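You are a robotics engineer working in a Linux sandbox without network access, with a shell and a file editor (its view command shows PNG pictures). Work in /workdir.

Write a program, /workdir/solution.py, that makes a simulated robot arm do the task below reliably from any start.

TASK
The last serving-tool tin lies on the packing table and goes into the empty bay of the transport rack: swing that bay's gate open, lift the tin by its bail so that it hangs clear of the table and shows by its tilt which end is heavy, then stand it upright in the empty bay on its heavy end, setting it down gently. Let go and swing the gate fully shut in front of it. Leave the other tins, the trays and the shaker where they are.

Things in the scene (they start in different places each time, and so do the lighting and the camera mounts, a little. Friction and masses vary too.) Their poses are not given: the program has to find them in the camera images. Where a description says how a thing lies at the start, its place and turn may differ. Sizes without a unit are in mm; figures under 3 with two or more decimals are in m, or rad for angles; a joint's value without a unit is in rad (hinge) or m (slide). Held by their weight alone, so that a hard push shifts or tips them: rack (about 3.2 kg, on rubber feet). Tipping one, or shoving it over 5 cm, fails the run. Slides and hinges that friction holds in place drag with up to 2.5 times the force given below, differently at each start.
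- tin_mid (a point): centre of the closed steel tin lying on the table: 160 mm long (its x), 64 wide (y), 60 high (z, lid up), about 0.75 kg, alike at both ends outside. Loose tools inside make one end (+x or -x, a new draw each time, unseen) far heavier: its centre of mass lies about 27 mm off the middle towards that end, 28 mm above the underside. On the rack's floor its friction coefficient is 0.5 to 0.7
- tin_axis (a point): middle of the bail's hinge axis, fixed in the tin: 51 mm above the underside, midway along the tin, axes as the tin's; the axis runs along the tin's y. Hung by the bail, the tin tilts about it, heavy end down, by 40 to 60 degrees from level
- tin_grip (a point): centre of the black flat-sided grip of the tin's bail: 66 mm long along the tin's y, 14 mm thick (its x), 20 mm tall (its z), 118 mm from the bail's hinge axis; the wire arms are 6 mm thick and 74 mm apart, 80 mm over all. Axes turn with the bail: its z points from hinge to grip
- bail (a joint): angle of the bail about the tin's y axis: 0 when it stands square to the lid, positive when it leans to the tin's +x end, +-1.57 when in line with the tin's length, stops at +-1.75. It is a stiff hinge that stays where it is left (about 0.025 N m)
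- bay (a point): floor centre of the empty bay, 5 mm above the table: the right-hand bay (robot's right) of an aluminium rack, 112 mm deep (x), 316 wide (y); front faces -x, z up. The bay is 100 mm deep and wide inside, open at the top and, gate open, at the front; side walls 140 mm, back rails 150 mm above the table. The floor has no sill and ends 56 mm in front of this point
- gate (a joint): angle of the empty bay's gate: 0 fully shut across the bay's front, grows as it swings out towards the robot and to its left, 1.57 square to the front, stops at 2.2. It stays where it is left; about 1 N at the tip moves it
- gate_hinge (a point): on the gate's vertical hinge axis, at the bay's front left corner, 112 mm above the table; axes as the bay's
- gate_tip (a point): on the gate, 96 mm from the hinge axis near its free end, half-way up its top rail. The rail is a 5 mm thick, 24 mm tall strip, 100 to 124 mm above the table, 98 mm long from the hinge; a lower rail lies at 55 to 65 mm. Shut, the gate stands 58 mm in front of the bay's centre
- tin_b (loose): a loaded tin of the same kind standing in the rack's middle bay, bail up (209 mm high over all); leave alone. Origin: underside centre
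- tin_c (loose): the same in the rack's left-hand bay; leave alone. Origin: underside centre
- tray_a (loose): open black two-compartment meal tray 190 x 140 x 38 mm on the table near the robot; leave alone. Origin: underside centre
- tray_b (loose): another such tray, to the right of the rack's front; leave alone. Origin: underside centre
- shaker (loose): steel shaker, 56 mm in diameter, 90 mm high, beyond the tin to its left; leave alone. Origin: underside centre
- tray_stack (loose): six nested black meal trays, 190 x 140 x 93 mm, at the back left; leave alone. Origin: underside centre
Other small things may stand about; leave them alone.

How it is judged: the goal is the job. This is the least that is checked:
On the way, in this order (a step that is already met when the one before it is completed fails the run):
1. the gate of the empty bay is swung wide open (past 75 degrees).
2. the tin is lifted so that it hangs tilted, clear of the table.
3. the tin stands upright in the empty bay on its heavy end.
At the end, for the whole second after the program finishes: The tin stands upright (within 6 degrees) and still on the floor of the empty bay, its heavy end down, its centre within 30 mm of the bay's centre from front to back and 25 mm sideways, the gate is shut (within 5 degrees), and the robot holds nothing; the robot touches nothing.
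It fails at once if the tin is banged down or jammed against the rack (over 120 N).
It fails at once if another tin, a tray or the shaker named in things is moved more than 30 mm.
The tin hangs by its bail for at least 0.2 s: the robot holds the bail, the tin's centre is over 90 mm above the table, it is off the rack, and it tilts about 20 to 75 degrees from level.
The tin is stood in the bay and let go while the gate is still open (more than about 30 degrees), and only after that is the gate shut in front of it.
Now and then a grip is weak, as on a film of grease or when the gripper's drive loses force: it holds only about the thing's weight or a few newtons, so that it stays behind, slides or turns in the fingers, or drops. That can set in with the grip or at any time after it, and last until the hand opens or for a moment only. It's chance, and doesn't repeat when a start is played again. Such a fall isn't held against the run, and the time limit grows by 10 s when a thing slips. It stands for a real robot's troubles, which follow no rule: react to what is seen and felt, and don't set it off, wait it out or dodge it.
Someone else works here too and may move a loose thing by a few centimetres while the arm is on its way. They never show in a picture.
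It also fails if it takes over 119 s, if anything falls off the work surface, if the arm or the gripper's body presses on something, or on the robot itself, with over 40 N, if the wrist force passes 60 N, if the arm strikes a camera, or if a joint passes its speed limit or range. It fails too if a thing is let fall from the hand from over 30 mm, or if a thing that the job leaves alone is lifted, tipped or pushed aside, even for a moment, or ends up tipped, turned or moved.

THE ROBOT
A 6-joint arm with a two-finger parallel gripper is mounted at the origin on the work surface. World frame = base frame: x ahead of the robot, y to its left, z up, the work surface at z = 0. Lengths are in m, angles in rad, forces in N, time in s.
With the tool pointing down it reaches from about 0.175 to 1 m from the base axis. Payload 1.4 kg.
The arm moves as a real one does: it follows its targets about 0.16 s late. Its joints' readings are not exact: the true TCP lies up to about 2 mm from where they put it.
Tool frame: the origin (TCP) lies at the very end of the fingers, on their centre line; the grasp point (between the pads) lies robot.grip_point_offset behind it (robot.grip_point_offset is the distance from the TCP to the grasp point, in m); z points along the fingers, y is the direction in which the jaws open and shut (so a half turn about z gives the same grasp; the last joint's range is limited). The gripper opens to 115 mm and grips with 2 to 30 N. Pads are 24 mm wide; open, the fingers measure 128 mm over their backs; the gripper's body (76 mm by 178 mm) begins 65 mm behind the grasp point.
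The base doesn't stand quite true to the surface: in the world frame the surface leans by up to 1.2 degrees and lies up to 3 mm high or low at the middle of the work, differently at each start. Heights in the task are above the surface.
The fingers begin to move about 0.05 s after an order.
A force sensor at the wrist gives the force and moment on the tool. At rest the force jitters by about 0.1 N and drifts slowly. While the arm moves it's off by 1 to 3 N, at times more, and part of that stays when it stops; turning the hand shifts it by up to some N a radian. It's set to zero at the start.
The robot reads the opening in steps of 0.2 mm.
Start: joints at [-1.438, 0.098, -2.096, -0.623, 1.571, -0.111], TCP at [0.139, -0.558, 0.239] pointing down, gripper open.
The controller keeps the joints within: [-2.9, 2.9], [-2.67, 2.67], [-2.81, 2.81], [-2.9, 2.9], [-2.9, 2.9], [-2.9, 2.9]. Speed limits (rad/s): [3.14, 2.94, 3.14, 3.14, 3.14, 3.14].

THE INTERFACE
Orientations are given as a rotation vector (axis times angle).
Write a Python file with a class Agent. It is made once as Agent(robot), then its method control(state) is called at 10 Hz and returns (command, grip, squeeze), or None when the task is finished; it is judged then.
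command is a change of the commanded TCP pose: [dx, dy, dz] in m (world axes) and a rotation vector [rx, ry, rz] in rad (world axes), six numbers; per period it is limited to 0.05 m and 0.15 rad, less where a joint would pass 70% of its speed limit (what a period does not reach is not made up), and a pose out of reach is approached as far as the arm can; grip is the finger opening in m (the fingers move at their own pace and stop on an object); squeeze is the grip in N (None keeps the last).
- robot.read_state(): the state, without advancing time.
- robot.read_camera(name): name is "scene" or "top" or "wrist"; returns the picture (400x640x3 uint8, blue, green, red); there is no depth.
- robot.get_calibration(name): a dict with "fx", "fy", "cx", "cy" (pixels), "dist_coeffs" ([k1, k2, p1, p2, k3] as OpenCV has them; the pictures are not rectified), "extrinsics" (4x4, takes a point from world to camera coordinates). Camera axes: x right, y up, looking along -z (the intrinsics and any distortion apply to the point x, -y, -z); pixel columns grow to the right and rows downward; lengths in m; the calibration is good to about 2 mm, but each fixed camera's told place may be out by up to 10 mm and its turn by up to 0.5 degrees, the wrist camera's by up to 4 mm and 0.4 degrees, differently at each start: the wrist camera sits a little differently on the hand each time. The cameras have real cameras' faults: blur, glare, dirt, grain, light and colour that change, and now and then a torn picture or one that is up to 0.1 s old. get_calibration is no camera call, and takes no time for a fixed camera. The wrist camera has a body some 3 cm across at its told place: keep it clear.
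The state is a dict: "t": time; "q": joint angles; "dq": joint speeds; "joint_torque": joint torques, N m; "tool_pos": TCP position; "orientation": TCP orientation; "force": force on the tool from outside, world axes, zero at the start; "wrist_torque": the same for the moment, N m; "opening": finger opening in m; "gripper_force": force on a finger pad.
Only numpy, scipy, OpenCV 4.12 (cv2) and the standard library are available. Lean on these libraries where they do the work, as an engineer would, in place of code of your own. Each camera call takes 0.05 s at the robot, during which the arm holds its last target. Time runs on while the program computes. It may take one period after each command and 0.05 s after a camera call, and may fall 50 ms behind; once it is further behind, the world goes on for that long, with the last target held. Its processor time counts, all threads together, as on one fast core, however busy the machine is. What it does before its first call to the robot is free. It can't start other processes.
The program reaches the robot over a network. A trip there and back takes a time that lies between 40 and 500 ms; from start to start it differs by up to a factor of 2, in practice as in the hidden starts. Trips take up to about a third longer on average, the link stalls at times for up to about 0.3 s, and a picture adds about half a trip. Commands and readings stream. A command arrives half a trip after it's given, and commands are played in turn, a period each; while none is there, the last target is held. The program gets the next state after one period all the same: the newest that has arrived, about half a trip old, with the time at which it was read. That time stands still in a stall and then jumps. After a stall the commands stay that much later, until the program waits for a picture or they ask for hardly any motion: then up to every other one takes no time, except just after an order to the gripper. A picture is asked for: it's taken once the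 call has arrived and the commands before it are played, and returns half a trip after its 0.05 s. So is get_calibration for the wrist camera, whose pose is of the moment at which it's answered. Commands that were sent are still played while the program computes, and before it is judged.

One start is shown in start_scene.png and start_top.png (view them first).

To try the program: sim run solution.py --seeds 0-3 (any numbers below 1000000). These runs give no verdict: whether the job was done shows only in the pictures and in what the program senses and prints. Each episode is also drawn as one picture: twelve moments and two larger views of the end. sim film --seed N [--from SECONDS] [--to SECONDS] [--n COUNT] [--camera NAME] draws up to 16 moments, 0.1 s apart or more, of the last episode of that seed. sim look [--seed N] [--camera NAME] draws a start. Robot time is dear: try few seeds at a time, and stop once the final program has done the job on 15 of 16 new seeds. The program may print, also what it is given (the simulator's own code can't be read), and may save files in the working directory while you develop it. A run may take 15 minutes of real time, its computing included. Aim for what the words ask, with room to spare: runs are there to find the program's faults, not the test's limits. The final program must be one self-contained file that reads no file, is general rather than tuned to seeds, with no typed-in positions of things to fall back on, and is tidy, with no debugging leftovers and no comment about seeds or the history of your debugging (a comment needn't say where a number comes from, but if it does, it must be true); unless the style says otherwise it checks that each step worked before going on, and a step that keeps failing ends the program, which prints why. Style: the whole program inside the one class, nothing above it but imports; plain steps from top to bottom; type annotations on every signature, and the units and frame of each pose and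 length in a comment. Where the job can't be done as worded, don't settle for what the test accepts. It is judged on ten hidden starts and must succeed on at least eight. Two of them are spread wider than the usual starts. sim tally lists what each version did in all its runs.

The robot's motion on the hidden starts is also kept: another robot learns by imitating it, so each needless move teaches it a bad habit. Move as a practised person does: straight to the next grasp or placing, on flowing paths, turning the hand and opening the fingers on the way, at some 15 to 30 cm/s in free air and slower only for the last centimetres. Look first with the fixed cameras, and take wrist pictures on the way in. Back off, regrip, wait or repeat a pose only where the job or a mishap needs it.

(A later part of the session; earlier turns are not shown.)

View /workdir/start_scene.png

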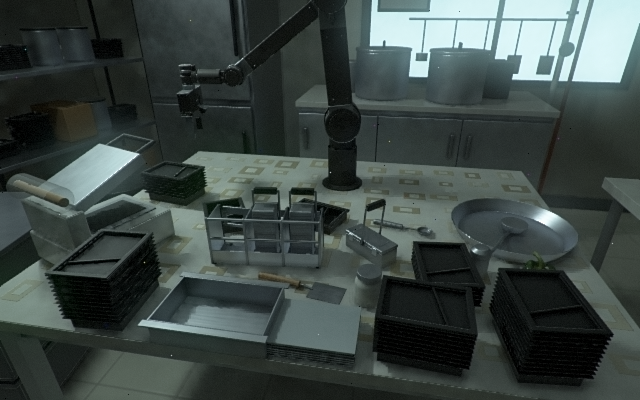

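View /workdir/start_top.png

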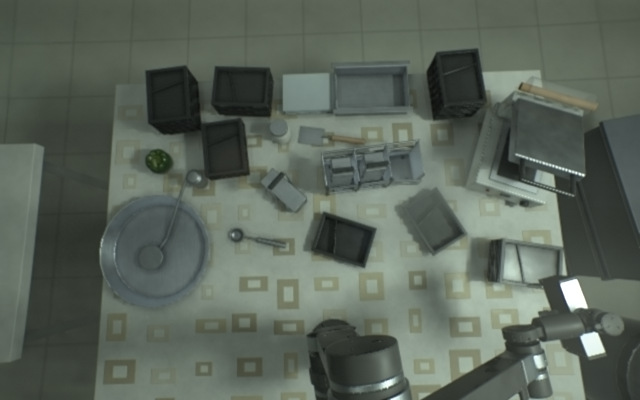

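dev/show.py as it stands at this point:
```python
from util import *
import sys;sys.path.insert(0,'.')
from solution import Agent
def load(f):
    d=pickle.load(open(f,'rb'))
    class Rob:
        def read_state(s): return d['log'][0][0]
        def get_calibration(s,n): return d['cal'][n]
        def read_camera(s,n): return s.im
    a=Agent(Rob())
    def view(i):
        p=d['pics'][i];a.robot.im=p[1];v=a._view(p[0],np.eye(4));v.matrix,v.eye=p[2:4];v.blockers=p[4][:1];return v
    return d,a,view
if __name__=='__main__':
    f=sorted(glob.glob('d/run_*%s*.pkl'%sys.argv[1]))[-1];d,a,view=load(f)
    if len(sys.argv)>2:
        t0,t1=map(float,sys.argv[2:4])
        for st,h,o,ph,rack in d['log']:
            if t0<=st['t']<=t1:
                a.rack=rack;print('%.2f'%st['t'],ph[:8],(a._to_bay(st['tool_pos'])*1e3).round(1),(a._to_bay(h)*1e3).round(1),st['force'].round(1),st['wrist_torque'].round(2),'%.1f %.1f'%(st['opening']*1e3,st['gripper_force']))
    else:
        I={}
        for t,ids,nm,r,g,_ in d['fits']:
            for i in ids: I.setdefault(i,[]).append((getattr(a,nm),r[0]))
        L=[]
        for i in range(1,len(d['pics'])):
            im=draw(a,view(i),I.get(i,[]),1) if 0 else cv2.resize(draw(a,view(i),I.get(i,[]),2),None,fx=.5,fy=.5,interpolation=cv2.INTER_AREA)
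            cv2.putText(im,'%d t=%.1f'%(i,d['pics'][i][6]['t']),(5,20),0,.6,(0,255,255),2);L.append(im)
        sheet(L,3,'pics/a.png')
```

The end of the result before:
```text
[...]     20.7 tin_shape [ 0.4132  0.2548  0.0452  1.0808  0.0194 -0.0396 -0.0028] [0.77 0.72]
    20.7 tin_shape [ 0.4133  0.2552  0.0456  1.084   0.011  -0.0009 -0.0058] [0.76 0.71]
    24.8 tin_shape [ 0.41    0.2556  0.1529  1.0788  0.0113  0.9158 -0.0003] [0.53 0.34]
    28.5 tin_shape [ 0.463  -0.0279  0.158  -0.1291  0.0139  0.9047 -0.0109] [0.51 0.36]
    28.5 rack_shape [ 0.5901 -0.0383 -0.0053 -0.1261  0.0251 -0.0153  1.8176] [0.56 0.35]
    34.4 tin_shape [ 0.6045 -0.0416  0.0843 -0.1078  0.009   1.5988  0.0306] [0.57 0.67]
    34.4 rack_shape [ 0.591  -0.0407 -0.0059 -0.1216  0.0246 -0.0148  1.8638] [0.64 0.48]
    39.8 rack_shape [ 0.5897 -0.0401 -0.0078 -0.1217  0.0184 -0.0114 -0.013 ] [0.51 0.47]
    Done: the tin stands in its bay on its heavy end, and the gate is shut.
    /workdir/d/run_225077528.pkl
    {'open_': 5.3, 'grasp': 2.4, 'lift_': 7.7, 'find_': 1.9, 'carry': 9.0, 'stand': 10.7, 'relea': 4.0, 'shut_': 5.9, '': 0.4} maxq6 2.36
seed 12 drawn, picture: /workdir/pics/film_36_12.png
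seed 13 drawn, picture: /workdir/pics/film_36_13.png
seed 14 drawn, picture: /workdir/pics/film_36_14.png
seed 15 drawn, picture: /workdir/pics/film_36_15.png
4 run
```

```bash
cd /workdir; cat > dev/t7.py <<'E'
from show import *
V=[]
for f in sorted(glob.glob('d/run_*.pkl'))[10:][::2]:
    d,a,view=load(f);fs=[x for x in d['fits'] if x[2]=='rack_shape']
    for k,x in enumerate(fs):
        if x[3][1].min()>.2:
            v=view(x[1][0]);v.blockers=d['pics'][x[1][0]][4];V.append((k if k<2 else 2,v,x[3][0]))
print(len(V));base=[p for p in a._rack_parts() if p[0]==0]
G=dict(hx=-58,hy=52,t=2.2,t2=2.2,z0=101,z1=124,l0=55,l1=65,e=-98,s=-5,st=10)
def mk(g):
    g=NS(**g);a.HINGE=np.array([g.hx,g.hy,0])/1e3
    return a._shape([(0,'mask',*p[2:]) for p in base if p[4]<110]+[(1,'box',-g.t,g.t,g.e,g.s,g.z0,g.z1),(1,'box',-g.t2,g.t2,g.e,g.s,g.l0,g.l1),(1,'mask',-2.5,2.5,-98,-88,55,124),(1,'mask',-2.5,2.5,-14,-5,55,124)],a._rack_frames,.007)
def ev(w,sh,val):
    best=0
    for da in (-.03,-.015,0,.015,.03):
        o=a._outline(w,sh,val+[0,0,0,0,0,0,da])
        if len(o.link)<3: continue
        s=cv2.remap(w.slope,o.pixels[None].astype(np.float32),None,cv2.INTER_CUBIC)[0]
        best=max(best,a._edge_strength((s*o.normal).sum(1),(s*o.normal[:,::-1]*[1,-1]).sum(1)).mean())
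    return best
for it in range(2):
    for k in ('hy','hx','t','t2','z0','z1','l0','l1'):
        ds=[-3,-1.5,-.7,0,.7,1.5,3] if k[0]!='t' else [-.8,-.4,0,.4,.8];sc=[]
        for x in ds:
            sh=mk({**G,k:G[k]+x});sc.append(np.mean([ev(v,sh,p) for _,v,p in V]))
        G[k]+=ds[np.argmax(sc)];print(k,G[k],np.round(sc,3))
sh=mk(G);sheet([draw(a,v,[(sh,p)],3,(230,150,480,330)) for k,v,p in V if k==1][:6],2,'pics/a.png')
E
python3 dev/t7.py
```

View /workdir/pics/a.png

```text
40
hy 50.5 [0.543 0.553 0.526 0.507 0.491 0.467 0.42 ]
hx -57.3 [0.49  0.513 0.534 0.553 0.555 0.546 0.478]
t 1.4000000000000001 [0.582 0.578 0.555 0.539 0.513]
t2 1.8000000000000003 [0.585 0.586 0.582 0.585 0.576]
z0 99.5 [0.584 0.588 0.588 0.586 0.582 0.574 0.558]
z1 123.3 [0.581 0.594 0.598 0.588 0.586 0.58  0.563]
l0 58 [0.586 0.593 0.596 0.598 0.599 0.599 0.599]
l1 62 [0.612 0.602 0.598 0.599 0.597 0.593 0.583]
hy 50.5 [0.534 0.584 0.605 0.612 0.596 0.573 0.526]
hx -57.3 [0.531 0.568 0.596 0.612 0.61  0.595 0.518]
t 0.6000000000000001 [0.618 0.613 0.612 0.595 0.563]
t2 1.8000000000000003 [0.596 0.612 0.618 0.605 0.597]
z0 98.8 [0.611 0.617 0.619 0.618 0.616 0.612 0.596]
z1 123.3 [0.61  0.607 0.614 0.619 0.608 0.608 0.606]
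l0 61 [0.615 0.616 0.618 0.619 0.618 0.618 0.621]
l1 61.3 [0.617 0.623 0.623 0.621 0.614 0.61  0.596]
```

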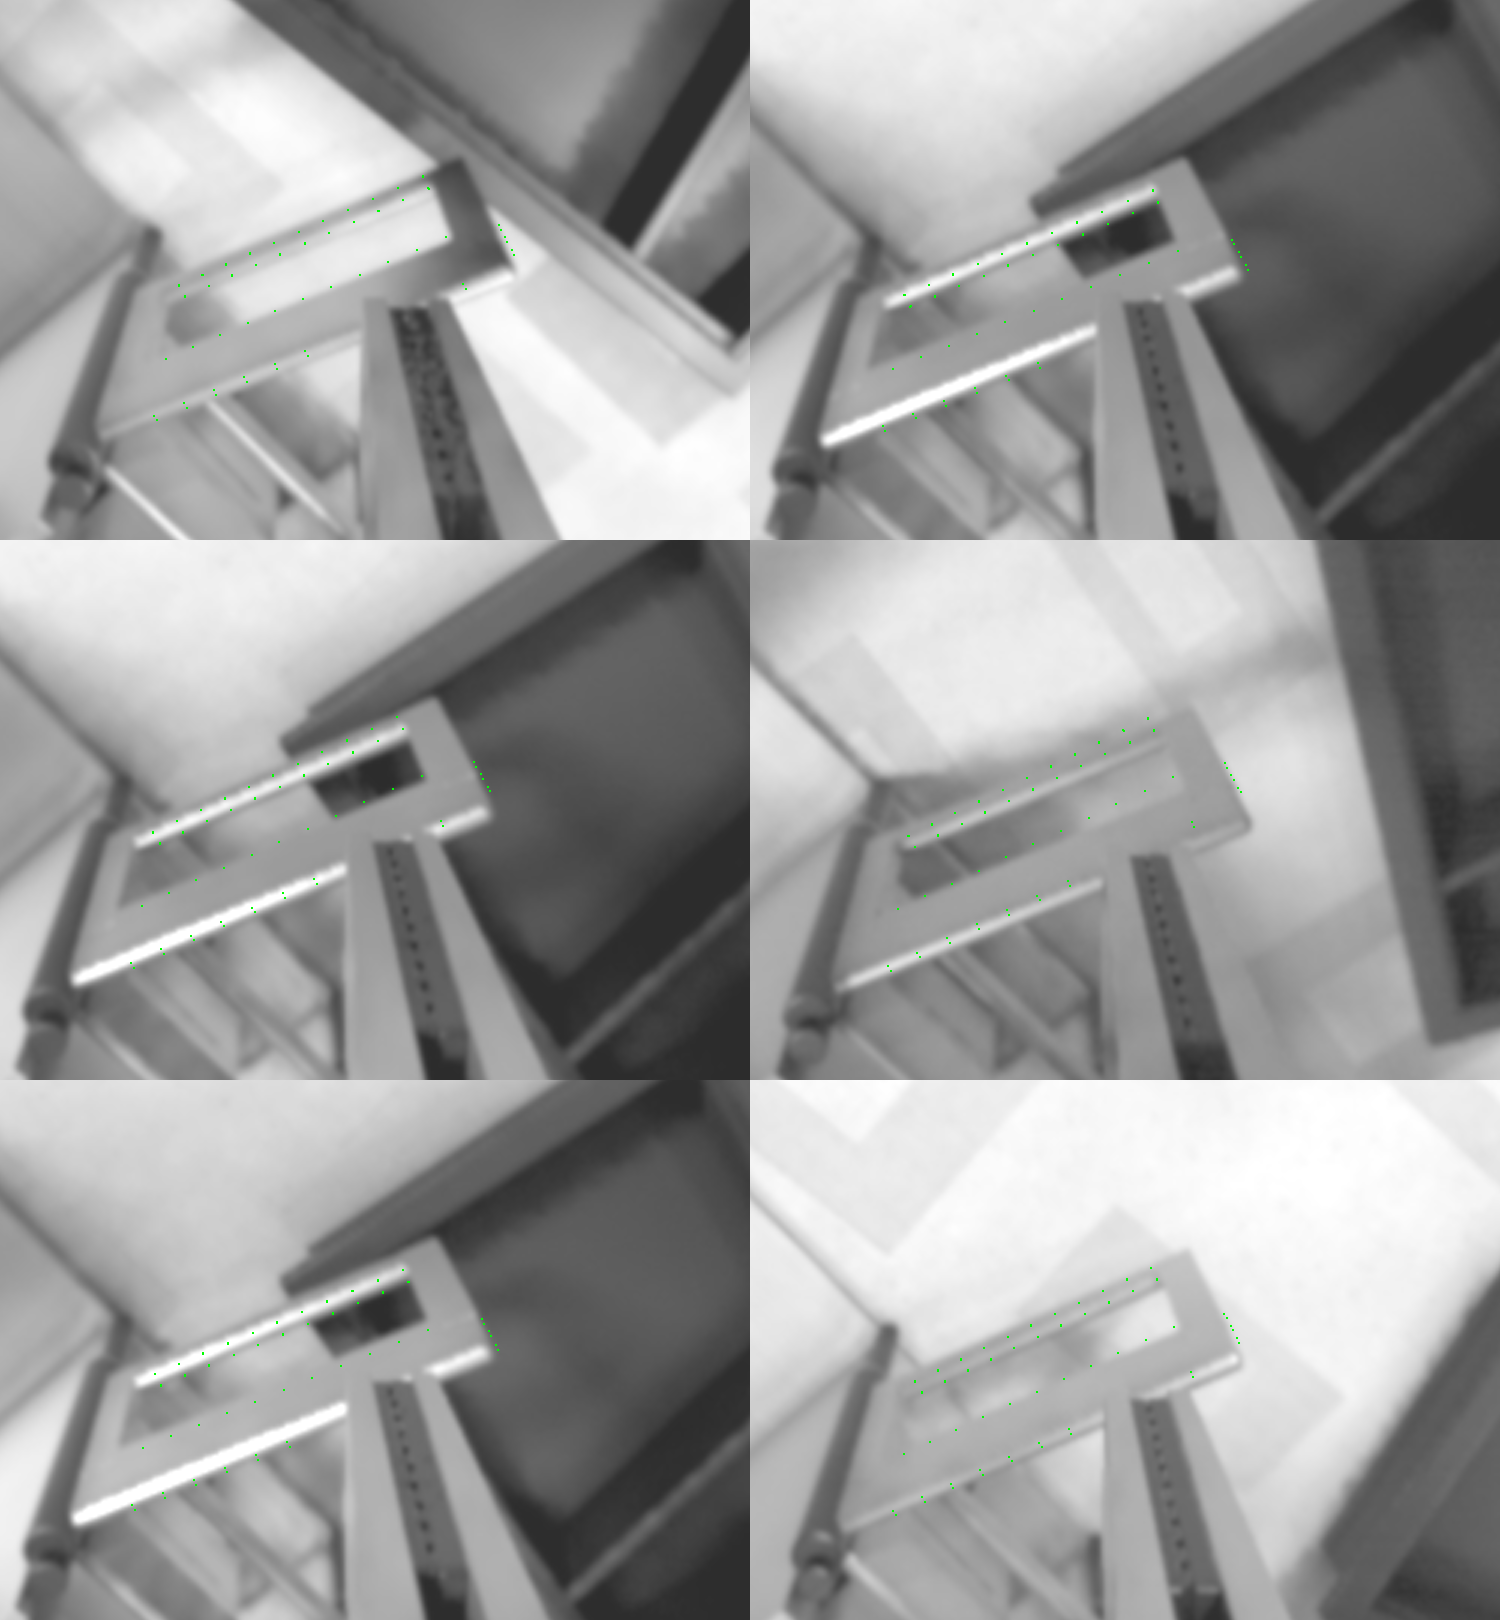

